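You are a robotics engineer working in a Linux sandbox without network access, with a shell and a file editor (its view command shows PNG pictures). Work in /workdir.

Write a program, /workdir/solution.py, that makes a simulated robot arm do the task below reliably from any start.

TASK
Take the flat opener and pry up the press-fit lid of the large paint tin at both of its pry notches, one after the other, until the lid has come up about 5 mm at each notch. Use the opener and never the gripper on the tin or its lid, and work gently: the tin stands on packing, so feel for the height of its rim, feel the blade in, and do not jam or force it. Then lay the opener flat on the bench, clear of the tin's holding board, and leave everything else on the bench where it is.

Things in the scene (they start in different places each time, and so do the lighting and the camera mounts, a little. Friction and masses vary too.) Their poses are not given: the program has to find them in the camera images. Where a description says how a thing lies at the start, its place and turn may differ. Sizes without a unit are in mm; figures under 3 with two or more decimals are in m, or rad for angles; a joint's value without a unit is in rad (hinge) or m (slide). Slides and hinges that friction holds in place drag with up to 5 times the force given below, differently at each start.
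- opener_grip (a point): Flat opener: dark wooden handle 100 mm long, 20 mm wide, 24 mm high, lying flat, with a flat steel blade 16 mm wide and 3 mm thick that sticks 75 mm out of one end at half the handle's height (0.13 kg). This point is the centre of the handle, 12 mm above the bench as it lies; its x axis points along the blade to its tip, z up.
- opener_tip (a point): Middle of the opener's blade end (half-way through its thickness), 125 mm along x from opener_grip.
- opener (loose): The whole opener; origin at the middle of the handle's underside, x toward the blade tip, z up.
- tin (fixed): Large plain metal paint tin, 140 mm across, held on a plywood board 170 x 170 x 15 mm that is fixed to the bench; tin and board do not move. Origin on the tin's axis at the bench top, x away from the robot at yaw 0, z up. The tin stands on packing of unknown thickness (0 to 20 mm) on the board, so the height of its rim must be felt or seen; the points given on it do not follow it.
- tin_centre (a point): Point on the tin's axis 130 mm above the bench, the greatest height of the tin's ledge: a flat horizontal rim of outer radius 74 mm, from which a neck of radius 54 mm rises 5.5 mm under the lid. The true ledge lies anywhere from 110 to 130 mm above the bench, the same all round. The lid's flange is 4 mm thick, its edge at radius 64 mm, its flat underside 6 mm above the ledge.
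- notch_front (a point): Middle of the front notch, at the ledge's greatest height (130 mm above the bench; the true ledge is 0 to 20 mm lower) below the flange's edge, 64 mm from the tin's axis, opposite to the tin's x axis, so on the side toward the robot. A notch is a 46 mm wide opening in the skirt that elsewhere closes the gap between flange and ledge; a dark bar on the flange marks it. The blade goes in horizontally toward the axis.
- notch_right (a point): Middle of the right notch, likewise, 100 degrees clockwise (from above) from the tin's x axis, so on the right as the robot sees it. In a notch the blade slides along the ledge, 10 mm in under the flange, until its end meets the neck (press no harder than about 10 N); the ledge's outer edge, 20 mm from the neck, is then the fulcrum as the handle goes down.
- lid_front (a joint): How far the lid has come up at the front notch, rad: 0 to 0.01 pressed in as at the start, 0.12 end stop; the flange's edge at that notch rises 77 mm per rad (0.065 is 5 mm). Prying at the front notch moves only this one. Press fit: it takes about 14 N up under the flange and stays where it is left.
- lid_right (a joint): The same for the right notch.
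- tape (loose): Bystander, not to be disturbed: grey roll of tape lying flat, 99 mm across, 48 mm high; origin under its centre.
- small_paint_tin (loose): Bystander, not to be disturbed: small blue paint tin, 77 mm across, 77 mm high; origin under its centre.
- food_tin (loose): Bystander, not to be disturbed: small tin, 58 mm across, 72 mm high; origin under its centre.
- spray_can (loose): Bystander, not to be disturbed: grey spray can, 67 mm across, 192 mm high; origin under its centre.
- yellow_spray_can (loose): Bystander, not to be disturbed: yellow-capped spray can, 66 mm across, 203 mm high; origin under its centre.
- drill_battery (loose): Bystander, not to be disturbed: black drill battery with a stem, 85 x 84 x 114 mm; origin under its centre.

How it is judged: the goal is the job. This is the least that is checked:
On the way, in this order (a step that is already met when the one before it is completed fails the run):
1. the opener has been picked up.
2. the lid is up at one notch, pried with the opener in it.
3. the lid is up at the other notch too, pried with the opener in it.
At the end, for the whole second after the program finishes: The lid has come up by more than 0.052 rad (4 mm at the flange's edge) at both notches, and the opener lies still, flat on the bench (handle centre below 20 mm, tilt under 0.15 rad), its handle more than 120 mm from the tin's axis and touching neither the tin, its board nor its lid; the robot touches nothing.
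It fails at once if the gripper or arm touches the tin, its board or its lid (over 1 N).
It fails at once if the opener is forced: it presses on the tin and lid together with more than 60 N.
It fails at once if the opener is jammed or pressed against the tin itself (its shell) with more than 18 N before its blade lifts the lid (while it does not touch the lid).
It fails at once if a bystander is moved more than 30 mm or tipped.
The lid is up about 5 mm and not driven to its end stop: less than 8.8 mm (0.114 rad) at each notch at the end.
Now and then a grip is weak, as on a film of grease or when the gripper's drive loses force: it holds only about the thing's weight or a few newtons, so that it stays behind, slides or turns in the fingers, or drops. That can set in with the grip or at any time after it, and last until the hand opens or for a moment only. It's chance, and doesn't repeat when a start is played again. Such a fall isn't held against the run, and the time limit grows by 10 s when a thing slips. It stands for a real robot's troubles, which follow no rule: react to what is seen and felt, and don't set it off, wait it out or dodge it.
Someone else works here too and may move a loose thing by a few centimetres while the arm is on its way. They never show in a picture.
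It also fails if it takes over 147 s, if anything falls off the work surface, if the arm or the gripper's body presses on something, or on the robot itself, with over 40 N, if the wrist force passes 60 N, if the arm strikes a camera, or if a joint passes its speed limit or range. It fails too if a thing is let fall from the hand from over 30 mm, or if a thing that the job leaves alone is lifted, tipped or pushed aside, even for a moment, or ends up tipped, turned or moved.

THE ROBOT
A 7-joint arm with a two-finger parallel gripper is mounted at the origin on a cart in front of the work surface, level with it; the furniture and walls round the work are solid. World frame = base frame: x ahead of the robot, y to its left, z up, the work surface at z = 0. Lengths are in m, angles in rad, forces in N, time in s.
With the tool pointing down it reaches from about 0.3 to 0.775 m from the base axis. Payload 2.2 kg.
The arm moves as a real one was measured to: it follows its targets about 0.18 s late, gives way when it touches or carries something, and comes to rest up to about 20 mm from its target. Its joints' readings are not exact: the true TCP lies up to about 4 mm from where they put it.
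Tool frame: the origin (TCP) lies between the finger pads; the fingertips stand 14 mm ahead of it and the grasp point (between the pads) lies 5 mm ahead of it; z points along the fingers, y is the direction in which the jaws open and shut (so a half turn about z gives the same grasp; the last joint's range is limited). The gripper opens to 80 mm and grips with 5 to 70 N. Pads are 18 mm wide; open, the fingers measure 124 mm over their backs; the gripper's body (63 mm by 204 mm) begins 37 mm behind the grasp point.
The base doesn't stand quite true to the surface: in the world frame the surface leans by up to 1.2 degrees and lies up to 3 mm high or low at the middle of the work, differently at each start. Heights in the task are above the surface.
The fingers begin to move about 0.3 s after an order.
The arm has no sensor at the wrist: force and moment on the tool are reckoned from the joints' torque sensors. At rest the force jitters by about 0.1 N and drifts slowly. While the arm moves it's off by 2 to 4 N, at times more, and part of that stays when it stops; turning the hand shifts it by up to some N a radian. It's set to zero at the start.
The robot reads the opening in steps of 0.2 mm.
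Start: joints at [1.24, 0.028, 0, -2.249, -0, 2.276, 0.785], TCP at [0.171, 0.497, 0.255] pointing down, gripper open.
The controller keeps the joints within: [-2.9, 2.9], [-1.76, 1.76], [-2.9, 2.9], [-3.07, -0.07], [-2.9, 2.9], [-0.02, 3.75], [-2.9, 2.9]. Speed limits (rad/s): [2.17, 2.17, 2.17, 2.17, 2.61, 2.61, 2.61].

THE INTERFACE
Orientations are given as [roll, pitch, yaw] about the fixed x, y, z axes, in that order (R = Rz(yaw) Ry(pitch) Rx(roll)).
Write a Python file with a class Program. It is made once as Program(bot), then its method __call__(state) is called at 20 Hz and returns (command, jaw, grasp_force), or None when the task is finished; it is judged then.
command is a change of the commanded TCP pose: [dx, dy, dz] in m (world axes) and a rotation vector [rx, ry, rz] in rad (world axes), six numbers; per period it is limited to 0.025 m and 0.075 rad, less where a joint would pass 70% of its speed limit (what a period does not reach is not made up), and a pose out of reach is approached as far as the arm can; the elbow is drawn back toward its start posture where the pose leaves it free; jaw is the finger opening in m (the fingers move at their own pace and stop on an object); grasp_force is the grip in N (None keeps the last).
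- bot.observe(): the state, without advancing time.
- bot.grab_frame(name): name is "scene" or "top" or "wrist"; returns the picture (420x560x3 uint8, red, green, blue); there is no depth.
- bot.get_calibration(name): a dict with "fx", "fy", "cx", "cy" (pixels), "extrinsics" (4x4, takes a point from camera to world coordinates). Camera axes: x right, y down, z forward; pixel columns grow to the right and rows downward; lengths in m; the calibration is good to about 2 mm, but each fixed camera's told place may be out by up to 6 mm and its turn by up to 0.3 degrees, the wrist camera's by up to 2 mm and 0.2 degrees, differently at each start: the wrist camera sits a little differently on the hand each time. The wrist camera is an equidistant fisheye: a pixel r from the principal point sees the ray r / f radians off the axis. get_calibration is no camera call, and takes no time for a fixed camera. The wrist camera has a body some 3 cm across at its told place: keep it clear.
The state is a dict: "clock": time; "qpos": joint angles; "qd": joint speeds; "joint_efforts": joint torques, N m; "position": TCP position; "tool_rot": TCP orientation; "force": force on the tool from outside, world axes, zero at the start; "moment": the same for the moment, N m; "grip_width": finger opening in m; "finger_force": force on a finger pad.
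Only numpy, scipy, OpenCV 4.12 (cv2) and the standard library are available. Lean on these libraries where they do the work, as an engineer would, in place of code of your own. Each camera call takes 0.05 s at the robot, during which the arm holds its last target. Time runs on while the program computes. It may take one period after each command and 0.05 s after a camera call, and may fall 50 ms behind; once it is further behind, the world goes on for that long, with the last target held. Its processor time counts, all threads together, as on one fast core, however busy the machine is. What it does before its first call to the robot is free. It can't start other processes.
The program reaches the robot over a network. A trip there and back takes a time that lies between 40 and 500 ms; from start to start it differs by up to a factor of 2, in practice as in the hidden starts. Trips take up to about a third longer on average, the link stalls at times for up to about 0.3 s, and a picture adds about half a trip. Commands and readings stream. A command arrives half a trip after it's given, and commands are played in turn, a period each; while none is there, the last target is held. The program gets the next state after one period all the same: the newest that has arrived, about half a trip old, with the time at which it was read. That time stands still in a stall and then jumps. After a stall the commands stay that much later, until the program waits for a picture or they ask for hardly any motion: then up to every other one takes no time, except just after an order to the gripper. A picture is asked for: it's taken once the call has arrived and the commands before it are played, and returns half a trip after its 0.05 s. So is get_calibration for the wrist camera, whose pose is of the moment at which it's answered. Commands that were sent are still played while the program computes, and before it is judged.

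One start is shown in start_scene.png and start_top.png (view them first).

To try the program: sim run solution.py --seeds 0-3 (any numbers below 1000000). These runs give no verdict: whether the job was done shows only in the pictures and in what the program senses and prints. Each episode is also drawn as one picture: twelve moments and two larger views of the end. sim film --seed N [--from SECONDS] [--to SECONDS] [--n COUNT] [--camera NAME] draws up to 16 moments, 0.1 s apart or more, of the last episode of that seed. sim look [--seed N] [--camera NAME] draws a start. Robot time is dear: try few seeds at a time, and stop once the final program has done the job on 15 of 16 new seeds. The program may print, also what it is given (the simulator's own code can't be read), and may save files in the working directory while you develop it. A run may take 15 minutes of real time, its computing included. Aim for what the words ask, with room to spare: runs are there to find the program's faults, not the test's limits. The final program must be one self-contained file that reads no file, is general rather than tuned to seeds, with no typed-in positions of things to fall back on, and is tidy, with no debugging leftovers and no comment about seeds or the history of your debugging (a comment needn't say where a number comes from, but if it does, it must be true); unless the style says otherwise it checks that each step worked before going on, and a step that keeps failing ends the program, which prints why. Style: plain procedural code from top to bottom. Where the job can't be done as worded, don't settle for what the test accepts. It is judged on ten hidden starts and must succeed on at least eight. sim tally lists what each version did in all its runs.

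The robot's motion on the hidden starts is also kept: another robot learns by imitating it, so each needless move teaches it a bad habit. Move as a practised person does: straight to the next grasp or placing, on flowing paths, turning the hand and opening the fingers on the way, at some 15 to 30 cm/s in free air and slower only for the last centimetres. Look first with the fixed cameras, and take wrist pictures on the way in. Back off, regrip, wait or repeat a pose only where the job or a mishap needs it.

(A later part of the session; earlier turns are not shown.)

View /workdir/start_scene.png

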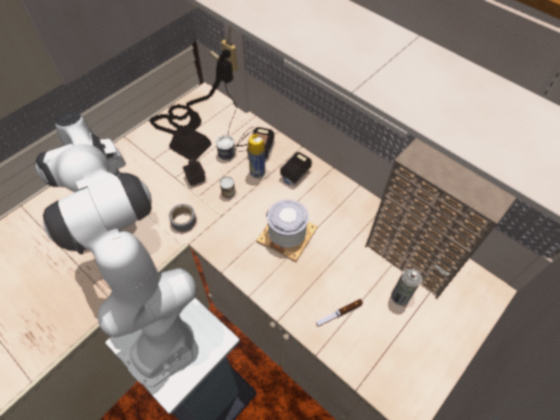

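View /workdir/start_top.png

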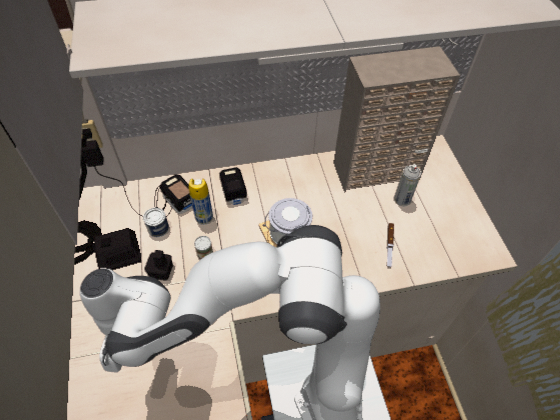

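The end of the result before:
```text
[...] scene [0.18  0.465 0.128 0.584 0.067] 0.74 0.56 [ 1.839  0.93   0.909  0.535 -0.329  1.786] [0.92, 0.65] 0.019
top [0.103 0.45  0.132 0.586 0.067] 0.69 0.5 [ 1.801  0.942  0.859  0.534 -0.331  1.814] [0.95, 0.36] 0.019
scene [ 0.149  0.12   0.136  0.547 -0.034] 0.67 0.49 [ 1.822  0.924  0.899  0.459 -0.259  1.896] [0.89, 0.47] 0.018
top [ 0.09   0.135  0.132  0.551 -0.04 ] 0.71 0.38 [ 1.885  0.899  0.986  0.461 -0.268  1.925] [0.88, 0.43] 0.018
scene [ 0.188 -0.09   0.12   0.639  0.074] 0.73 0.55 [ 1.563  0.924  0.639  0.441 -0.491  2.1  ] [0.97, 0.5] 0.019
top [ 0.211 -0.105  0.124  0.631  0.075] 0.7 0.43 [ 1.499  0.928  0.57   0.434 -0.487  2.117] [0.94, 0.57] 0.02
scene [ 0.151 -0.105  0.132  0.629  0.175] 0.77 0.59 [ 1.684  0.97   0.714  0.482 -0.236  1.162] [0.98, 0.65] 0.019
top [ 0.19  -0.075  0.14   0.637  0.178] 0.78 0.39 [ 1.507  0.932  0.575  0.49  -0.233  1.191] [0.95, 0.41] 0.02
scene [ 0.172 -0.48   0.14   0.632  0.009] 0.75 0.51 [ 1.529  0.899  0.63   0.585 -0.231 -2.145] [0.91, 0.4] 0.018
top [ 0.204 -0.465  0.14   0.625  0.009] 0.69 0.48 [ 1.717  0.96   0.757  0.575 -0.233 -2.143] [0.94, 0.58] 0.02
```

```bash
cd /workdir; cat > mk.sh <<'E'
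cat vis1.py $1 > run_$1
E
cat > ex1.py <<'E'

import pickle, os
from scipy.interpolate import BSpline
DT=0.05
def rot(p): return Rot.from_euler("xyz",[np.pi+p[5],-p[4],p[3]])
class Program:
    def __init__(s,bot):
        s.bot=bot; s.st=bot.observe(); s.log=[]; s.pics=[]; s.jaw=0.08; s.f=40; s.tag=''
        s.g=s.main()
    def __call__(s,st):
        s.st=st
        c=next(s.g,None)
        if c is None:
            pickle.dump((s.log,s.pics,s.info),open('/workdir/d/e_%.3f.pkl'%s.info['tin'][3],'wb')); return None
        s.log.append(dict(st,ref=s.ref.copy(),tag=s.tag))
        return c,s.jaw,s.f
    def step(s,p):
        d=np.r_[p[:3]-s.ref[:3],(rot(p)*rot(s.ref).inv()).as_rotvec()]; s.ref=p.copy(); return d
    def glide(s,pts,v=0.28):
        c=np.array([s.ref]+list(pts)); k=min(3,len(c)-1)
        sp=BSpline(np.r_[[0]*k,np.linspace(0,1,len(c)-k+1),[1]*k],c,k)
        P=sp(np.linspace(0,1,200)); d=np.diff(P,axis=0)
        L=np.r_[0,np.cumsum(np.maximum(np.linalg.norm(d[:,:3],axis=1),0.25*np.linalg.norm(d[:,3:],axis=1)))]
        x=0;u=0
        while x<L[-1]:
            u=min(v,u+0.6*DT,np.sqrt(2*0.4*(L[-1]-x))+0.002); x=min(x+u*DT,L[-1])
            yield s.step(np.array([np.interp(x,L,P[:,i]) for i in range(6)]))
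    def wait(s,t):
        for _ in range(int(t/DT)): yield np.zeros(6)
    def pic(s,name):
        a=s.st; im=s.bot.grab_frame('wrist'); b=s.bot.observe(); cal=s.bot.get_calibration('wrist'); c=s.bot.observe()
        s.pics.append(dict(name=name,im=im,cal=cal,before=a,st=b,st2=c))
    def main(s):
        st=s.st; s.ref=np.r_[st['position'],st['tool_rot'][2],-st['tool_rot'][1],0]
        cam=with_picture(s.bot.get_calibration('scene'),s.bot.grab_frame('scene'))
        b=find_tin(cam)[0]; tin=np.array([b[3],b[4],b[2]]); o=find_opener(cam,BENCH,0.003,tin)[0]
        s.info=dict(tin=b,op=o)
        g=np.array([o[3],o[4],0])+0.03*unit(np.array(o[5])); q1=np.arctan2(g[1],g[0])
        yaw=(o[5]-q1-0.785+np.pi)%(2*np.pi)-np.pi+q1+0.785
        print(b,o,yaw-q1)
        P=lambda p,z,y,t=0:np.array([p[0],p[1],z,y,t,0])
        s.tag='go'
        yield from s.glide([P([0.45,0.25],0.27,(2*1.24+yaw)/3),P(g,0.27,yaw),P(g,0.10,yaw)])
        yield from s.wait(1); s.pic('hover')
        s.tag='down'
        e=s.ref[:3]-s.st['position']
        yield from s.glide([P(g+e,0.019+e[2],yaw)],0.1)
        yield from s.wait(1); s.pic('low')
        s.jaw=0; s.f=60; s.tag='close'
        yield from s.wait(1.8); s.pic('held')
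        s.tag='carry'
        y=b[1]; n=tin-unit(np.array(y))*(0.069+0.095)
        yield from s.glide([P(g,0.2,yaw),P(n,0.22,y),P(n,tin[2]+0.05,y)])
        yield from s.wait(1); s.pic('front')
        for nm,dp in (('z-',[0,0,-.012,0,0,0]),('z+',[0,0,.012,0,0,0]),('x-',[-.012,0,0,0,0,0]),('x+',[.012,0,0,0,0,0]),('y-',[0,-.012,0,0,0,0]),('y+',[0,.012,0,0,0,0])):
            s.tag=nm
            yield from s.glide([s.ref+dp],0.01); yield from s.wait(.7)
        s.tag='tilt'
        yield from s.glide([s.ref+[0,0,-0.02,0,0.5,0]],0.06); yield from s.wait(1); s.pic('tilt')
        y=b[1]+1.396; n2=tin-unit(np.array(y))*(0.069+0.095); n1=tin-unit(np.array(y-0.7))*0.22
        s.tag='right'
        yield from s.glide([P(n1,0.2,y-0.7),P(n2,tin[2]+0.05,y)])
        yield from s.wait(1); s.pic('right')
E
sh mk.sh ex1.py; sim run run_ex1.py --seeds 0-1; ls pics d
```

```text
seed 0: ran (36.37 s)
  peaks (forces smoothed over 0.04 s; joint_speed as a share of its limit): {'wrist_N': 2.29, 'joint_speed': 0.65}
  printed:
    (np.float32(0.13228075), np.float64(-0.08999999999999941), np.float64(0.128), np.float64(0.6586596139135286), np.float64(-0.08847109988617419)) (np.float32(1.7029672), np.float32(0.909256), np.float32(0.79371125), np.float64(0.4610674157303347), np.float64(-0.22541573033707943), np.float64(-0.9301389320227154)) -0.44998340329398484
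seed 1: ran (36.78 s)
  peaks (forces smoothed over 0.04 s; joint_speed as a share of its limit): {'wrist_N': 2.46, 'joint_speed': 0.71}
  printed:
    (np.float32(0.18044358), np.float64(-0.3149999999999996), np.float64(0.128), np.float64(0.6229201949766271), np.float64(0.040265713578646056)) (np.float32(1.6967685), np.float32(0.9131889), np.float32(0.7835796), np.float64(0.5884725274725281), np.float64(-0.25651648351648304), np.float64(-1.5587724644938747)) -1.1059185984220647
seed 0 drawn, picture: /workdir/pics/film_10_0.png
seed 1 drawn, picture: /workdir/pics/film_10_1.png
2 run
d:
e_0.623.pkl
e_0.659.pkl
p_0_867.pkl
p_1_868.pkl
p_2_865.pkl
p_3_870.pkl
p_4_914.pkl
p_5_911.pkl
p_6_917.pkl
p_7_908.pkl

pics:
film_10_0.png
film_10_1.png
```

```bash
cd /workdir; cat > t2.py <<'E'
import pickle,glob,cv2,numpy as np
from scipy.spatial.transform import Rotation as Rot
np.set_printoptions(precision=4,suppress=True,linewidth=200)
rows=[]
for f in sorted(glob.glob('d/e_*')):
    log,pics,info=pickle.load(open(f,'rb'))
    ims=[p['im'] for p in pics]
    rows+=[np.hstack(ims[:3]),np.hstack(ims[3:6])]
    for p in pics:
        st=p['st2'];T=np.eye(4);T[:3,:3]=Rot.from_euler('xyz',st['tool_rot']).as_matrix();T[:3,3]=st['position']
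        X=np.linalg.inv(T)@p['cal']['extrinsics'];print(p['name'],p['before']['clock'],p['st']['clock'],st['clock'],X[:3,3],Rot.from_matrix(X[:3,:3]).as_euler('xyz'))
for i,l in enumerate(log):
    if i%4==0:
        r=l['ref'];R=Rot.from_euler('xyz',[np.pi,-r[4],r[3]])
        print(l['tag'],'%.2f'%l['clock'],np.round(r[:5],3),np.round((l['position']-r[:3])*1e3,1),np.round((Rot.from_euler('xyz',l['tool_rot'])*R.inv()).as_rotvec(),3),np.round(l['force'],1),np.round(l['moment'],2),'%.4f %.1f'%(l['grip_width'],l['finger_force']))
cv2.imwrite('w.png',np.vstack(rows)[...,::-1])
E
python3 t2.py; python3 -c "import matplotlib"
```

View /workdir/w.png

View /workdir/pics/film_10_0.png

```text
hover 5.275 5.9 6.2333 [ 0.0762  0.0122 -0.0786] [-0.3571 -0.0004  1.5701]
low 8.1417 8.75 9.0917 [ 0.0762  0.0122 -0.0786] [-0.3571 -0.0004  1.5701]
held 10.8333 11.5 11.8917 [ 0.0762  0.0122 -0.0786] [-0.3571 -0.0004  1.5701]
front 15.0917 15.7583 16.1 [ 0.0762  0.0122 -0.0786] [-0.3571 -0.0004  1.5701]
tilt 30.5333 31.175 31.5333 [ 0.0762  0.0122 -0.0786] [-0.3571 -0.0004  1.5701]
right 34.35 34.9333 35.3083 [ 0.0762  0.0122 -0.0786] [-0.3571 -0.0004  1.5701]
hover 5.0583 5.6917 6.0583 [ 0.0762  0.0122 -0.0786] [-0.3571 -0.0004  1.5701]
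low 7.9667 8.5583 8.9583 [ 0.0762  0.0122 -0.0786] [-0.3571 -0.0004  1.5701]
held 10.7667 11.4 11.7667 [ 0.0762  0.0122 -0.0786] [-0.3571 -0.0004  1.5701]
front 14.3 14.9167 15.2917 [ 0.0762  0.0122 -0.0786] [-0.3571 -0.0004  1.5701]
tilt 29.7917 30.6 31.0417 [ 0.0762  0.0122 -0.0786] [-0.3571 -0.0004  1.5701]
right 33.85 34.5333 34.8833 [ 0.0762  0.0122 -0.0786] [-0.3571 -0.0004  1.5701]
go 0.00 [ 0.171  0.495  0.252  1.237 -0.005] [-1.1  1.  -0.1] [-0.     0.     0.003] [0. 0. 0.] [-0. -0. -0.] 0.0806 0.0
go 0.60 [ 0.187  0.481  0.253  1.195 -0.005] [-16.6  15.2  -1.1] [-0.     0.     0.045] [-0.1 -0.2  0. ] [-0.02  0.    0.  ] 0.0806 0.0
go 0.79 [ 0.218  0.449  0.255  1.101 -0.004] [-48.   47.3  -3. ] [-0.001  0.     0.139] [-0.  -0.1  0. ] [-0.02  0.    0.01] 0.0806 0.0
go 1.02 [ 0.254  0.406  0.257  0.976 -0.004] [-82.8  89.5  -5.2] [-0.002  0.001  0.262] [-0.5  0.4  0. ] [ 0.04  0.06 -0.01] 0.0806 0.0
go 1.17 [ 0.287  0.36   0.259  0.843 -0.003] [-106.7  130.1   -8.6] [-0.006  0.003  0.376] [-1.8  1.3  0.1] [0.19 0.24 0.01] 0.0801 0.0
go 1.42 [ 0.316  0.313  0.26   0.704 -0.002] [-95.4 145.8 -11.8] [-0.015  0.011  0.417] [-0.9  3.2 -1.9] [ 0.47  0.07 -0.08] 0.0799 0.0
go 1.60 [ 0.343  0.263  0.26   0.56  -0.002] [-84.8 155.5  -9. ] [-0.011  0.017  0.447] [ 0.9  2.4 -1.5] [ 0.35 -0.21 -0.1 ] 0.0799 0.0
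go 1.81 [ 0.366  0.213  0.259  0.412 -0.002] [-73.4 156.9  -4.9] [-0.007  0.019  0.457] [ 2.7  0.1 -1.5] [-0.05 -0.52 -0.09] 0.0799 0.0
go 2.02 [ 0.388  0.161  0.257  0.261 -0.001] [-63.3 155.9  -1.8] [-0.006  0.02   0.458] [ 3.   1.6 -2.8] [ 0.17 -0.6  -0.17] 0.0799 0.0
go 2.17 [ 0.406  0.108  0.254  0.108 -0.001] [-62.2 170.7   1.6] [-0.005  0.02   0.504] [ 3.2  0.5 -2.6] [-0.03 -0.64 -0.16] 0.0799 0.0
go 2.42 [ 0.423  0.055  0.249 -0.047 -0.001] [-49.3 159.2   5.7] [-0.003  0.02   0.475] [ 3.7 -2.4 -1.5] [-0.45 -0.64 -0.16] 0.0799 0.0
go 2.58 [ 0.437  0.001  0.243 -0.203 -0.001] [-51.4 180.1  11.7] [0.001 0.019 0.54 ] [ 5.2 -2.8 -0.4] [-0.51 -0.93 -0.24] 0.0799 0.0
go 2.80 [ 0.45  -0.053  0.233 -0.359 -0.   ] [-44.8 179.9  18.4] [0.002 0.017 0.535] [ 5.1 -3.9 -1.5] [-0.73 -0.86 -0.24] 0.0799 0.0
go 3.00 [ 0.46  -0.106  0.22  -0.514 -0.   ] [-40.6 178.3  30.2] [0.009 0.009 0.536] [ 6.4 -4.3 -1.4] [-0.78 -1.08 -0.36] 0.0799 0.0
go 3.19 [ 0.469 -0.158  0.202 -0.666 -0.   ] [-40.1 178.9  45. ] [ 0.014 -0.002  0.54 ] [ 6.3 -7.  -0.4] [-1.22 -1.06 -0.42] 0.0799 0.0
go 3.41 [ 0.475 -0.207  0.175 -0.806 -0.   ] [-38.1 169.5  62.1] [ 0.005 -0.007  0.518] [ 3.7 -7.1 -0.6] [-1.24 -0.62 -0.35] 0.0799 0.0
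go 3.58 [ 0.478 -0.239  0.14  -0.899 -0.   ] [-33.3 158.   88.2] [ 0.001 -0.008  0.483] [ 3.8 -7.3 -0.7] [-1.27 -0.6  -0.38] 0.0799 0.0
go 3.77 [ 0.479 -0.249  0.112 -0.928 -0.   ] [-25.1 116.9 102.6] [ 0.004 -0.009  0.358] [  4.7 -10.4  -0.5] [-1.76 -0.76 -0.55] 0.0799 0.0
go 3.97 [ 0.479 -0.249  0.1   -0.93   0.   ] [-18.3  70.7  93.9] [ 0.004 -0.01   0.214] [  3.2 -10.3  -0. ] [-1.74 -0.52 -0.53] 0.0799 0.0
go 4.22 [ 0.479 -0.249  0.1   -0.93   0.   ] [-13.2  19.6  53.1] [-0.005 -0.003  0.052] [  5.1 -12.2   0.5] [-1.97 -0.9  -0.62] 0.0799 0.0
go 4.42 [ 0.479 -0.249  0.1   -0.93   0.   ] [-10.7   5.6  18.7] [-0.013  0.009  0.003] [  2.9 -13.   -1.9] [-2.18 -0.47 -0.61] 0.0799 0.0
go 4.59 [ 0.479 -0.249  0.1   -0.93   0.   ] [-9.2  4.5  0.6] [-0.015  0.016 -0.001] [  3.1 -13.6  -0.2] [-2.28 -0.57 -0.64] 0.0799 0.0
go 4.82 [ 0.479 -0.249  0.1   -0.93   0.   ] [-6.8  4.7 -2.8] [-0.009  0.013 -0.001] [  2.  -13.5  -0.4] [-2.29 -0.35 -0.61] 0.0799 0.0
go 5.00 [ 0.479 -0.249  0.1   -0.93   0.   ] [-5.5  4.3 -2.8] [-0.004  0.009 -0.003] [  1.3 -13.3  -0.9] [-2.26 -0.2  -0.61] 0.0799 0.0
down 6.19 [ 0.48  -0.25   0.086 -0.93   0.   ] [-5.5  4.5  9. ] [0.003 0.006 0.012] [  2.  -13.5  -0.6] [-2.3  -0.35 -0.64] 0.0799 0.0
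down 6.42 [ 0.481 -0.251  0.066 -0.93   0.   ] [-6.9  5.6 28.9] [0.003 0.006 0.012] [  2.1 -13.5  -0.6] [-2.3  -0.35 -0.64] 0.0799 0.0
down 6.61 [ 0.483 -0.252  0.046 -0.93   0.   ] [-8.   6.8 48.7] [0.003 0.005 0.012] [  2.  -13.5  -0.5] [-2.31 -0.33 -0.64] 0.0799 0.0
down 6.82 [ 0.484 -0.254  0.027 -0.93   0.   ] [-8.7  7.9 62.8] [ 0.004 -0.001  0.011] [  1.8 -12.9   0.2] [-2.2  -0.29 -0.63] 0.0799 0.0
down 6.96 [ 0.484 -0.254  0.022 -0.93   0.   ] [-10.4   7.8  54.9] [ 0.002 -0.     0.01 ] [  1.9 -12.8   0.8] [-2.16 -0.39 -0.63] 0.0799 0.0
down 7.22 [ 0.484 -0.254  0.022 -0.93   0.   ] [-10.8   7.2  27. ] [-0.002  0.005  0.011] [  3.  -11.2   0.4] [-1.89 -0.57 -0.56] 0.0799 0.0
down 7.39 [ 0.484 -0.254  0.022 -0.93   0.   ] [-9.6  6.2 10.2] [-0.003  0.006  0.011] [  3.8 -13.1  -0.4] [-2.22 -0.67 -0.66] 0.0799 0.0
down 7.57 [ 0.484 -0.254  0.022 -0.93   0.   ] [-8.6  5.4  0.3] [-0.001  0.008  0.01 ] [  4.7 -12.8  -0.5] [-2.16 -0.82 -0.66] 0.0799 0.0
down 7.82 [ 0.484 -0.254  0.022 -0.93   0.   ] [-6.6  4.5  0.1] [-0.001  0.005  0.012] [  4.9 -12.1  -1.4] [-2.07 -0.8  -0.63] 0.0799 0.0
close 9.00 [ 0.484 -0.254  0.022 -0.93   0.   ] [-6.3  4.4 -0.4] [0.    0.006 0.012] [  4.9 -12.1  -1. ] [-2.07 -0.82 -0.63] 0.0799 0.0
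close 9.20 [ 0.484 -0.254  0.022 -0.93   0.   ] [-6.3  4.4 -0.4] [0.    0.006 0.012] [  4.9 -12.1  -0.9] [-2.06 -0.81 -0.63] 0.0799 0.0
close 9.42 [ 0.484 -0.254  0.022 -0.93   0.   ] [-6.3  4.4 -0.4] [0.    0.006 0.012] [  4.9 -12.1  -0.9] [-2.07 -0.82 -0.63] 0.0799 0.0
close 9.62 [ 0.484 -0.254  0.022 -0.93   0.   ] [-6.2  4.5 -0.5] [-0.     0.007  0.012] [  4.9 -12.2  -0.9] [-2.11 -0.82 -0.65] 0.0799 0.0
close 9.80 [ 0.484 -0.254  0.022 -0.93   0.   ] [-6.2  4.4 -0.6] [-0.     0.007  0.012] [  4.9 -12.5  -0.9] [-2.13 -0.84 -0.65] 0.0667 0.0
close 10.02 [ 0.484 -0.254  0.022 -0.93   0.   ] [-6.2  4.3 -0.7] [-0.     0.007  0.012] [  4.8 -12.6  -0.6] [-2.15 -0.83 -0.65] 0.0452 0.0
close 10.22 [ 0.484 -0.254  0.022 -0.93   0.   ] [-6.   4.4 -0.7] [-0.     0.007  0.012] [  5.1 -12.7  -0.8] [-2.16 -0.87 -0.67] 0.0252 0.1
close 10.42 [ 0.484 -0.254  0.022 -0.93   0.   ] [-5.9  4.5 -0.8] [-0.     0.007  0.013] [  4.5 -12.5   0.6] [-2.1  -0.76 -0.66] 0.0197 58.9
close 10.62 [ 0.484 -0.254  0.022 -0.93   0.   ] [-5.8  4.4 -0.8] [0.    0.007 0.013] [  4.4 -12.3   0.9] [-2.07 -0.73 -0.65] 0.0197 58.9
carry 11.81 [ 0.484 -0.254  0.026 -0.93   0.   ] [-5.4  4.1 -5.3] [0.    0.006 0.012] [  3.9 -12.2   1.3] [-2.06 -0.63 -0.65] 0.0197 58.9
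carry 12.02 [ 0.484 -0.251  0.053 -0.921  0.   ] [ -4.8   1.5 -32.1] [0.    0.006 0.003] [  3.9 -12.2   1.2] [-2.06 -0.62 -0.65] 0.0197 58.9
carry 12.19 [ 0.483 -0.238  0.101 -0.862  0.   ] [ -4.5 -11.9 -80.2] [ 0.     0.006 -0.055] [  3.9 -12.2   1.2] [-2.05 -0.64 -0.64] 0.0197 58.9
carry 12.42 [ 0.485 -0.208  0.148 -0.724  0.   ] [  -5.3  -42.2 -126.2] [-0.002  0.005 -0.193] [  3.7 -12.6  -3.2] [-2.16 -0.61 -0.64] 0.0197 58.9
carry 12.57 [ 0.488 -0.164  0.182 -0.517  0.   ] [  -4.   -87.4 -149.4] [-0.007 -0.005 -0.393] [  4.8 -12.4  -4.3] [-2.15 -0.75 -0.66] 0.0197 58.9
carry 12.78 [ 0.491 -0.119  0.196 -0.304  0.   ] [   0.6 -126.7 -122.8] [-0.003 -0.007 -0.572] [  5.3 -11.9  -3.9] [-2.   -0.81 -0.62] 0.0197 58.9
carry 13.00 [ 0.494 -0.087  0.193 -0.153  0.   ] [   3.  -129.7  -59.7] [ 0.002 -0.01  -0.615] [  5.4 -13.6  -1.2] [-2.28 -0.86 -0.72] 0.0197 58.9
carry 13.21 [ 0.495 -0.074  0.18  -0.091  0.   ] [  3.4 -97.8  -7.3] [ 0.008 -0.011 -0.487] [  5.  -13.   -1.9] [-2.26 -0.77 -0.68] 0.0197 58.9
carry 13.42 [ 0.495 -0.074  0.178 -0.09   0.   ] [  5.3 -46.5  12.5] [ 0.01  -0.013 -0.271] [ 3.2 -8.4 -0.8] [-1.49 -0.51 -0.4 ] 0.0197 58.9
carry 13.62 [ 0.495 -0.074  0.178 -0.09   0.   ] [  4.4 -11.2  11.5] [ 0.011 -0.006 -0.112] [ 6.3 -9.1 -1.9] [-1.65 -1.02 -0.49] 0.0197 58.9
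carry 13.81 [ 0.495 -0.074  0.178 -0.09   0.   ] [-0.1  3.3  4.2] [ 0.01   0.004 -0.04 ] [ 7.1 -7.9 -1.3] [-1.39 -1.22 -0.49] 0.0197 58.9
carry 14.01 [ 0.495 -0.074  0.178 -0.09   0.   ] [-1.8  4.3 -0.4] [ 0.01   0.006 -0.026] [ 5.9 -6.8 -0.4] [-1.12 -1.03 -0.39] 0.0197 58.9
carry 14.22 [ 0.495 -0.074  0.178 -0.09   0.   ] [-1.8  3.6 -0.6] [ 0.009  0.006 -0.024] [ 5.5 -6.4 -0.4] [-1.07 -0.97 -0.38] 0.0197 58.9
z- 15.43 [ 0.495 -0.074  0.176 -0.09   0.   ] [-1.9  3.2  0.8] [ 0.007  0.006 -0.022] [ 5.3 -6.5 -0.6] [-1.1  -0.93 -0.37] 0.0197 58.9
z- 15.66 [ 0.495 -0.074  0.174 -0.09   0.   ] [-1.9  3.2  2.8] [ 0.007  0.006 -0.022] [ 5.4 -6.6 -0.7] [-1.11 -0.93 -0.36] 0.0197 58.9
z- 15.84 [ 0.495 -0.074  0.172 -0.09   0.   ] [-1.9  3.2  4.8] [ 0.007  0.006 -0.022] [ 5.3 -6.5 -0.6] [-1.1  -0.93 -0.37] 0.0197 58.9
z- 15.99 [ 0.495 -0.074  0.17  -0.09   0.   ] [-1.8  3.1  6.8] [ 0.007  0.006 -0.022] [ 5.3 -6.3 -0.7] [-1.07 -0.91 -0.37] 0.0197 58.9
z- 16.24 [ 0.495 -0.074  0.168 -0.09   0.   ] [-1.5  3.1  7.2] [ 0.007  0.005 -0.022] [ 5.1 -6.4 -0.1] [-1.03 -0.9  -0.36] 0.0197 58.9
z- 16.40 [ 0.495 -0.074  0.166 -0.09   0.   ] [-1.5  3.1  7.4] [ 0.006  0.005 -0.022] [ 4.4 -6.7 -0. ] [-1.09 -0.78 -0.31] 0.0197 58.9
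z- 16.66 [ 0.495 -0.074  0.166 -0.09   0.   ] [-1.5  3.1  5.3] [ 0.006  0.006 -0.022] [ 5.  -6.1 -0.3] [-1.02 -0.87 -0.35] 0.0197 58.9
z- 16.80 [ 0.495 -0.074  0.166 -0.09   0.   ] [-1.4  3.   3.9] [ 0.006  0.006 -0.022] [ 5.  -6.2 -0.8] [-1.06 -0.86 -0.34] 0.0197 58.9
z- 17.03 [ 0.495 -0.074  0.166 -0.09   0.   ] [-1.4  3.   1.6] [ 0.006  0.006 -0.022] [ 5.4 -6.8 -0.3] [-1.12 -0.93 -0.36] 0.0197 58.9
z+ 17.25 [ 0.495 -0.074  0.166 -0.09   0.   ] [-1.5  3.  -0.4] [ 0.006  0.006 -0.021] [ 5.2 -6.7 -0.4] [-1.11 -0.92 -0.37] 0.0197 58.9
z+ 17.43 [ 0.495 -0.074  0.168 -0.09   0.   ] [-1.5  2.9 -2.5] [ 0.005  0.006 -0.021] [ 5.4 -6.9 -0.4] [-1.14 -0.94 -0.38] 0.0197 58.9
z+ 17.63 [ 0.495 -0.074  0.17  -0.09   0.   ] [-1.5  2.9 -4.5] [ 0.005  0.006 -0.021] [ 5.2 -7.  -0.7] [-1.19 -0.9  -0.37] 0.0197 58.9
z+ 17.86 [ 0.495 -0.074  0.172 -0.09   0.   ] [-1.5  2.8 -6.5] [ 0.004  0.006 -0.021] [ 5.1 -6.8 -0.7] [-1.15 -0.89 -0.36] 0.0197 58.9
z+ 18.02 [ 0.495 -0.074  0.174 -0.09   0.   ] [-1.5  2.8 -8.5] [ 0.004  0.006 -0.021] [ 5.2 -6.8 -0.6] [-1.14 -0.91 -0.35] 0.0197 58.9
z+ 18.25 [ 0.495 -0.074  0.176 -0.09   0.   ] [ -1.5   2.8 -10.5] [ 0.004  0.006 -0.02 ] [ 5.2 -6.9 -0.6] [-1.16 -0.9  -0.37] 0.0197 58.9
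z+ 18.38 [ 0.495 -0.074  0.178 -0.09   0.   ] [ -1.5   2.7 -12. ] [ 0.003  0.006 -0.02 ] [ 5.3 -6.9 -0.6] [-1.17 -0.93 -0.36] 0.0197 58.9
z+ 18.61 [ 0.495 -0.074  0.178 -0.09   0.   ] [ -1.5   2.7 -12. ] [ 0.003  0.007 -0.02 ] [ 5.3 -7.  -0.7] [-1.17 -0.92 -0.37] 0.0197 58.9
z+ 18.85 [ 0.495 -0.074  0.178 -0.09   0.   ] [ -1.1   2.6 -10.9] [ 0.002  0.004 -0.019] [ 5.2 -7.1 -1.7] [-1.23 -0.89 -0.36] 0.0197 58.9
z+ 19.05 [ 0.495 -0.074  0.178 -0.09   0.   ] [-0.5  2.5 -9.1] [ 0.002  0.001 -0.019] [ 6.  -7.8 -2.5] [-1.4  -1.   -0.42] 0.0197 58.9
x- 19.25 [ 0.494 -0.074  0.178 -0.09   0.   ] [ 1.1  2.4 -8.5] [ 0.001 -0.    -0.019] [ 5.8 -7.4 -2.6] [-1.34 -0.97 -0.41] 0.0197 58.9
x- 19.46 [ 0.492 -0.074  0.178 -0.09   0.   ] [ 3.1  2.4 -8.5] [ 0.001 -0.    -0.019] [ 5.8 -7.5 -2.7] [-1.34 -0.96 -0.4 ] 0.0197 58.9
x- 19.63 [ 0.49  -0.074  0.178 -0.09   0.   ] [ 5.1  2.4 -8.5] [ 0.001 -0.    -0.019] [ 5.9 -7.3 -2.7] [-1.31 -0.99 -0.42] 0.0197 58.9
x- 19.81 [ 0.488 -0.074  0.178 -0.09   0.   ] [ 7.1  2.3 -8.5] [ 0.001 -0.    -0.019] [ 6.  -7.3 -2.6] [-1.31 -0.99 -0.41] 0.0197 58.9
x- 20.06 [ 0.486 -0.074  0.178 -0.09   0.   ] [ 9.1  1.8 -8.3] [ 0.    -0.001 -0.019] [ 6.  -6.9 -2.4] [-1.23 -0.99 -0.39] 0.0197 58.9
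x- 20.23 [ 0.484 -0.074  0.178 -0.09   0.   ] [11.2  1.5 -8. ] [-0.    -0.001 -0.019] [ 6.  -6.8 -2.5] [-1.22 -0.99 -0.4 ] 0.0197 58.9
x- 20.46 [ 0.483 -0.074  0.178 -0.09   0.   ] [10.2  1.4 -8. ] [-0.    -0.    -0.019] [ 7.  -7.3 -2.6] [-1.3  -1.16 -0.46] 0.0197 58.9
x- 20.64 [ 0.483 -0.074  0.178 -0.09   0.   ] [ 8.3  1.3 -7.9] [-0.     0.001 -0.019] [ 8.2 -7.4 -2.6] [-1.33 -1.35 -0.5 ] 0.0197 58.9
x- 20.84 [ 0.483 -0.074  0.178 -0.09   0.   ] [ 6.1  1.3 -7.8] [-0.     0.002 -0.018] [ 8.1 -7.4 -2. ] [-1.29 -1.37 -0.5 ] 0.0197 58.9
x+ 21.02 [ 0.484 -0.074  0.178 -0.09   0.   ] [ 4.2  1.3 -7.6] [-0.001  0.003 -0.018] [ 7.8 -7.1 -2.2] [-1.25 -1.32 -0.51] 0.0197 58.9
x+ 21.25 [ 0.486 -0.074  0.178 -0.09   0.   ] [ 1.9  1.4 -7.4] [-0.001  0.003 -0.018] [ 7.8 -7.2 -2.1] [-1.26 -1.32 -0.49] 0.0197 58.9
x+ 21.46 [ 0.488 -0.074  0.178 -0.09   0.   ] [-0.1  1.4 -7.4] [-0.001  0.003 -0.018] [ 7.8 -7.1 -2.1] [-1.25 -1.31 -0.48] 0.0197 58.9
x+ 21.64 [ 0.49  -0.074  0.178 -0.09   0.   ] [-2.1  1.4 -7.4] [-0.001  0.003 -0.018] [ 7.8 -7.1 -2.2] [-1.26 -1.31 -0.48] 0.0197 58.9
x+ 21.86 [ 0.492 -0.074  0.178 -0.09   0.   ] [-4.   1.7 -7.4] [-0.001  0.003 -0.018] [ 7.8 -7.1 -2.1] [-1.25 -1.32 -0.48] 0.0197 58.9
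x+ 22.02 [ 0.494 -0.074  0.178 -0.09   0.   ] [-6.   1.9 -7.4] [-0.001  0.003 -0.017] [ 7.6 -7.1 -2. ] [-1.26 -1.29 -0.48] 0.0197 58.9
x+ 22.15 [ 0.495 -0.074  0.178 -0.09   0.   ] [-7.5  2.1 -7.5] [-0.001  0.003 -0.017] [ 7.5 -7.1 -2. ] [-1.25 -1.27 -0.47] 0.0197 58.9
x+ 22.45 [ 0.495 -0.074  0.178 -0.09   0.   ] [-7.4  2.4 -7.4] [-0.001  0.003 -0.016] [ 7.4 -7.1 -2. ] [-1.25 -1.24 -0.47] 0.0197 58.9
x+ 22.65 [ 0.495 -0.074  0.178 -0.09   0.   ] [-6.9  2.6 -7.1] [-0.001  0.002 -0.016] [ 7.  -7.3 -2.3] [-1.3  -1.18 -0.46] 0.0197 58.9
x+ 22.84 [ 0.495 -0.074  0.178 -0.09   0.   ] [-5.9  2.6 -6.3] [-0.001 -0.    -0.015] [ 6.6 -6.7 -2.4] [-1.19 -1.09 -0.42] 0.0197 58.9
y- 23.05 [ 0.495 -0.075  0.178 -0.09   0.   ] [-5.   4.1 -5.5] [-0.002 -0.002 -0.015] [ 6.2 -7.2 -2.2] [-1.27 -1.04 -0.42] 0.0197 58.9
y- 23.26 [ 0.495 -0.077  0.178 -0.09   0.   ] [-5.   6.1 -5.5] [-0.002 -0.002 -0.015] [ 6.3 -7.2 -2.3] [-1.27 -1.05 -0.41] 0.0197 58.9
y- 23.43 [ 0.495 -0.079  0.178 -0.09   0.   ] [-5.   8.1 -5.5] [-0.002 -0.002 -0.015] [ 6.3 -7.1 -2.2] [-1.25 -1.05 -0.42] 0.0197 58.9
y- 23.66 [ 0.495 -0.081  0.178 -0.09   0.   ] [-5.1  9.  -5.5] [-0.002 -0.002 -0.017] [ 6.3 -7.3 -2.2] [-1.3  -1.05 -0.42] 0.0197 58.9
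y- 23.81 [ 0.495 -0.083  0.178 -0.09   0.   ] [-5.1  9.8 -5.3] [-0.002 -0.002 -0.017] [ 6.3 -7.  -2.1] [-1.23 -1.06 -0.42] 0.0197 58.9
y- 24.02 [ 0.495 -0.085  0.178 -0.09   0.   ] [-5.2 10.  -5.1] [-0.003 -0.003 -0.017] [ 6.5 -6.5 -2.7] [-1.18 -1.08 -0.42] 0.0197 58.9
y- 24.06 [ 0.495 -0.086  0.178 -0.09   0.   ] [-5.2 10.2 -5.1] [-0.003 -0.003 -0.017] [ 6.5 -6.7 -3. ] [-1.21 -1.08 -0.42] 0.0197 58.9
y- 24.43 [ 0.495 -0.086  0.178 -0.09   0.   ] [-5.2  7.2 -4.8] [-0.004 -0.004 -0.017] [ 7.  -7.2 -2. ] [-1.25 -1.17 -0.45] 0.0197 58.9
y- 24.63 [ 0.495 -0.086  0.178 -0.09   0.   ] [-5.2  6.6 -4.7] [-0.004 -0.004 -0.016] [ 6.6 -6.6 -2.1] [-1.16 -1.11 -0.42] 0.0197 58.9
y+ 24.83 [ 0.495 -0.085  0.178 -0.09   0.   ] [-5.2  4.4 -4.6] [-0.004 -0.004 -0.016] [ 6.2 -6.4 -2.1] [-1.13 -1.04 -0.4 ] 0.0197 58.9
y+ 25.01 [ 0.495 -0.083  0.178 -0.09   0.   ] [-5.2  1.7 -4.5] [-0.004 -0.004 -0.016] [ 6.1 -6.5 -2.1] [-1.15 -1.01 -0.4 ] 0.0197 58.9
y+ 25.26 [ 0.495 -0.081  0.178 -0.09   0.   ] [-5.2 -0.3 -4.5] [-0.004 -0.004 -0.016] [ 6.1 -6.5 -2.3] [-1.15 -1.02 -0.4 ] 0.0197 58.9
y+ 25.45 [ 0.495 -0.079  0.178 -0.09   0.   ] [-5.2 -2.3 -4.5] [-0.004 -0.004 -0.016] [ 6.1 -6.5 -2.2] [-1.14 -1.02 -0.4 ] 0.0197 58.9
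y+ 25.58 [ 0.495 -0.077  0.178 -0.09   0.   ] [-5.2 -4.3 -4.5] [-0.004 -0.004 -0.016] [ 6.2 -6.5 -2.2] [-1.16 -1.03 -0.39] 0.0197 58.9
y+ 25.85 [ 0.495 -0.075  0.178 -0.09   0.   ] [-5.2 -5.9 -4.5] [-0.004 -0.004 -0.015] [ 5.9 -6.9 -2.1] [-1.2  -0.99 -0.4 ] 0.0197 58.9
y+ 26.05 [ 0.495 -0.074  0.178 -0.09   0.   ] [-4.9 -5.3 -4.5] [-0.004 -0.004 -0.012] [ 6.1 -7.7 -1. ] [-1.3  -1.03 -0.41] 0.0197 58.9
y+ 26.23 [ 0.495 -0.074  0.178 -0.09   0.   ] [-4.7 -3.8 -4.5] [-0.004 -0.004 -0.009] [ 5.9 -8.7 -1.5] [-1.47 -0.99 -0.42] 0.0197 58.9
y+ 26.45 [ 0.495 -0.074  0.178 -0.09   0.   ] [-4.4 -2.  -4.5] [-0.004 -0.004 -0.005] [ 5.4 -9.4 -1.7] [-1.61 -0.9  -0.42] 0.0197 58.9
tilt 26.62 [ 0.495 -0.074  0.178 -0.09   0.006] [-4.2 -0.8 -4.2] [-0.004  0.001 -0.003] [ 5.1 -9.8 -1.9] [-1.69 -0.84 -0.4 ] 0.0197 58.9
tilt 26.83 [ 0.495 -0.074  0.176 -0.09   0.054] [-4.2 -0.7 -2.3] [ 0.001  0.049 -0.003] [ 5.1 -9.8 -1.8] [-1.7  -0.83 -0.4 ] 0.0197 58.9
tilt 26.92 [ 0.495 -0.074  0.174 -0.09   0.102] [-4.2 -0.7 -0.4] [ 0.005  0.097 -0.003] [ 5.  -9.8 -1.9] [-1.69 -0.83 -0.4 ] 0.0197 58.9
tilt 27.25 [ 0.495 -0.074  0.172 -0.09   0.15 ] [-3.8 -0.8  1.7] [ 0.009  0.143 -0.003] [ 5.1 -9.4 -2. ] [-1.63 -0.84 -0.4 ] 0.0197 58.9
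tilt 27.46 [ 0.495 -0.074  0.17  -0.09   0.198] [-2.3 -1.   4.2] [ 0.013  0.183 -0.003] [ 4.7 -8.8 -1.8] [-1.52 -0.74 -0.38] 0.0197 58.9
tilt 27.62 [ 0.495 -0.074  0.168 -0.09   0.246] [ 1.3 -1.5  5.8] [ 0.012  0.198 -0.003] [ 3.9 -7.4 -1.1] [-1.23 -0.57 -0.34] 0.0197 58.9
tilt 27.81 [ 0.495 -0.074  0.166 -0.09   0.294] [ 2.3 -1.5  4.2] [ 0.011  0.205 -0.004] [ 3.7 -8.  -0. ] [-1.28 -0.49 -0.4 ] 0.0197 58.9
tilt 28.06 [ 0.495 -0.074  0.164 -0.09   0.342] [ 2.8 -1.5  1.8] [ 0.009  0.194 -0.007] [ 4.  -7.2  0.7] [-1.08 -0.48 -0.46] 0.0197 58.9
tilt 28.26 [ 0.495 -0.074  0.162 -0.09   0.39 ] [ 3.1 -1.3  1.4] [ 0.012  0.194 -0.012] [ 3.9 -6.9  0.9] [-1.01 -0.43 -0.51] 0.0197 58.9
tilt 28.42 [ 0.495 -0.074  0.16  -0.09   0.438] [ 3.  -0.9  2. ] [ 0.015  0.204 -0.013] [ 4.9 -7.   1.7] [-0.96 -0.57 -0.59] 0.0197 58.9
tilt 28.42 [ 0.495 -0.074  0.159 -0.09   0.486] [ 3.  -0.9  3.9] [ 0.02   0.252 -0.013] [ 4.9 -7.   1.7] [-0.96 -0.57 -0.59] 0.0197 58.9
tilt 28.85 [ 0.495 -0.074  0.158 -0.09   0.5  ] [1.5 1.9 3.3] [ 0.018  0.159 -0.011] [ 6.  -6.1  1.1] [-0.77 -0.53 -0.67] 0.0197 58.9
tilt 29.04 [ 0.495 -0.074  0.158 -0.09   0.5  ] [0.2 3.4 3.5] [ 0.017  0.122 -0.009] [ 6.1 -7.3  1.4] [-0.95 -0.49 -0.82] 0.0197 58.9
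tilt 29.24 [ 0.495 -0.074  0.158 -0.09   0.5  ] [-0.3  3.6  3.7] [ 0.015  0.074 -0.009] [ 6.  -7.9  1.8] [-0.98 -0.42 -0.9 ] 0.0197 58.9
tilt 29.43 [ 0.495 -0.074  0.158 -0.09   0.5  ] [-0.8  3.3  1.9] [ 0.009  0.032 -0.007] [ 5.7 -7.   2.1] [-0.83 -0.36 -0.86] 0.0197 58.9
tilt 29.62 [ 0.495 -0.074  0.158 -0.09   0.5  ] [-2.2  0.7 -1. ] [ 0.01   0.011 -0.015] [ 4.9 -6.6  1.8] [-0.73 -0.22 -0.81] 0.0197 58.9
right 31.09 [ 0.495 -0.077  0.159 -0.075  0.49 ] [-0.4  3.4 -1.7] [-0.002 -0.002 -0.004] [ 5.6 -5.6  2.1] [-0.59 -0.31 -0.73] 0.0197 58.9
right 31.27 [ 0.494 -0.094  0.164  0.014  0.428] [ 1.  20.7 -6.8] [-0.004 -0.063 -0.093] [ 5.6 -5.6  2.1] [-0.59 -0.31 -0.74] 0.0197 58.9
right 31.45 [ 0.494 -0.125  0.172  0.184  0.323] [  0.1  51.3 -14.9] [ 0.007 -0.169 -0.262] [ 5.6 -5.7  2.2] [-0.59 -0.31 -0.74] 0.0197 58.9
right 31.70 [ 0.501 -0.156  0.179  0.382  0.219] [ -6.1  83.  -20.6] [ 0.041 -0.271 -0.432] [ 5.9 -4.9  2.1] [-0.55 -0.35 -0.71] 0.0197 58.9
right 31.82 [ 0.515 -0.185  0.184  0.588  0.132] [-22.8 104.8 -25.4] [ 0.094 -0.336 -0.619] [ 5.8 -5.6  3. ] [-0.57 -0.42 -0.72] 0.0197 58.9
right 32.10 [ 0.537 -0.209  0.186  0.802  0.065] [-51.4 108.4 -26.2] [ 0.135 -0.303 -0.737] [ 5.6 -3.1  0.9] [-0.43 -0.4  -0.58] 0.0197 58.9
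right 32.30 [ 0.566 -0.229  0.184  1.018  0.021] [-76.3  98.  -15.8] [ 0.15  -0.249 -0.81 ] [ 5.  -4.1  0.8] [-0.53 -0.37 -0.49] 0.0197 58.9
right 32.49 [ 0.593 -0.24   0.181  1.186  0.004] [-96.   91.4  -4.1] [ 0.136 -0.187 -0.809] [ 2.5 -1.2 -1.7] [-0.36  0.01 -0.2 ] 0.0197 58.9
right 32.67 [ 0.612 -0.246  0.179  1.285  0.   ] [-100.9   74.8    5.1] [ 0.101 -0.134 -0.731] [ 2.9 -3.3  0. ] [-0.57 -0.21 -0.21] 0.0197 58.9
right 32.90 [ 0.616 -0.247  0.178  1.306  0.   ] [-76.8  49.6   7.3] [ 0.062 -0.088 -0.502] [-1.1 -0.4  0.5] [-0.08  0.41  0.06] 0.0197 58.9
right 33.10 [ 0.616 -0.247  0.178  1.306  0.   ] [-47.1  34.5   3.2] [ 0.05  -0.069 -0.309] [-0.5  1.2  0.6] [0.19 0.29 0.01] 0.0197 58.9
right 33.30 [ 0.616 -0.247  0.178  1.306  0.   ] [-21.8  26.3  -3.5] [ 0.053 -0.061 -0.174] [ 0.5  1.  -0.5] [ 0.11  0.1  -0.03] 0.0197 58.9
right 33.50 [ 0.616 -0.247  0.178  1.306  0.   ] [-7.3 21.7 -8.7] [ 0.051 -0.058 -0.107] [-0.9  2.  -0.9] [0.26 0.35 0.01] 0.0197 58.9
right 33.68 [ 0.616 -0.247  0.178  1.306  0.   ] [ -4.2  19.5 -11. ] [ 0.041 -0.055 -0.092] [-1.4  1.8 -1.2] [ 0.19  0.36 -0.  ] 0.0197 58.9
Traceback (most recent call last):
  File "<string>", line 1, in <module>
    import matplotlib
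ModuleNotFoundError: No module named 'matplotlib'
```

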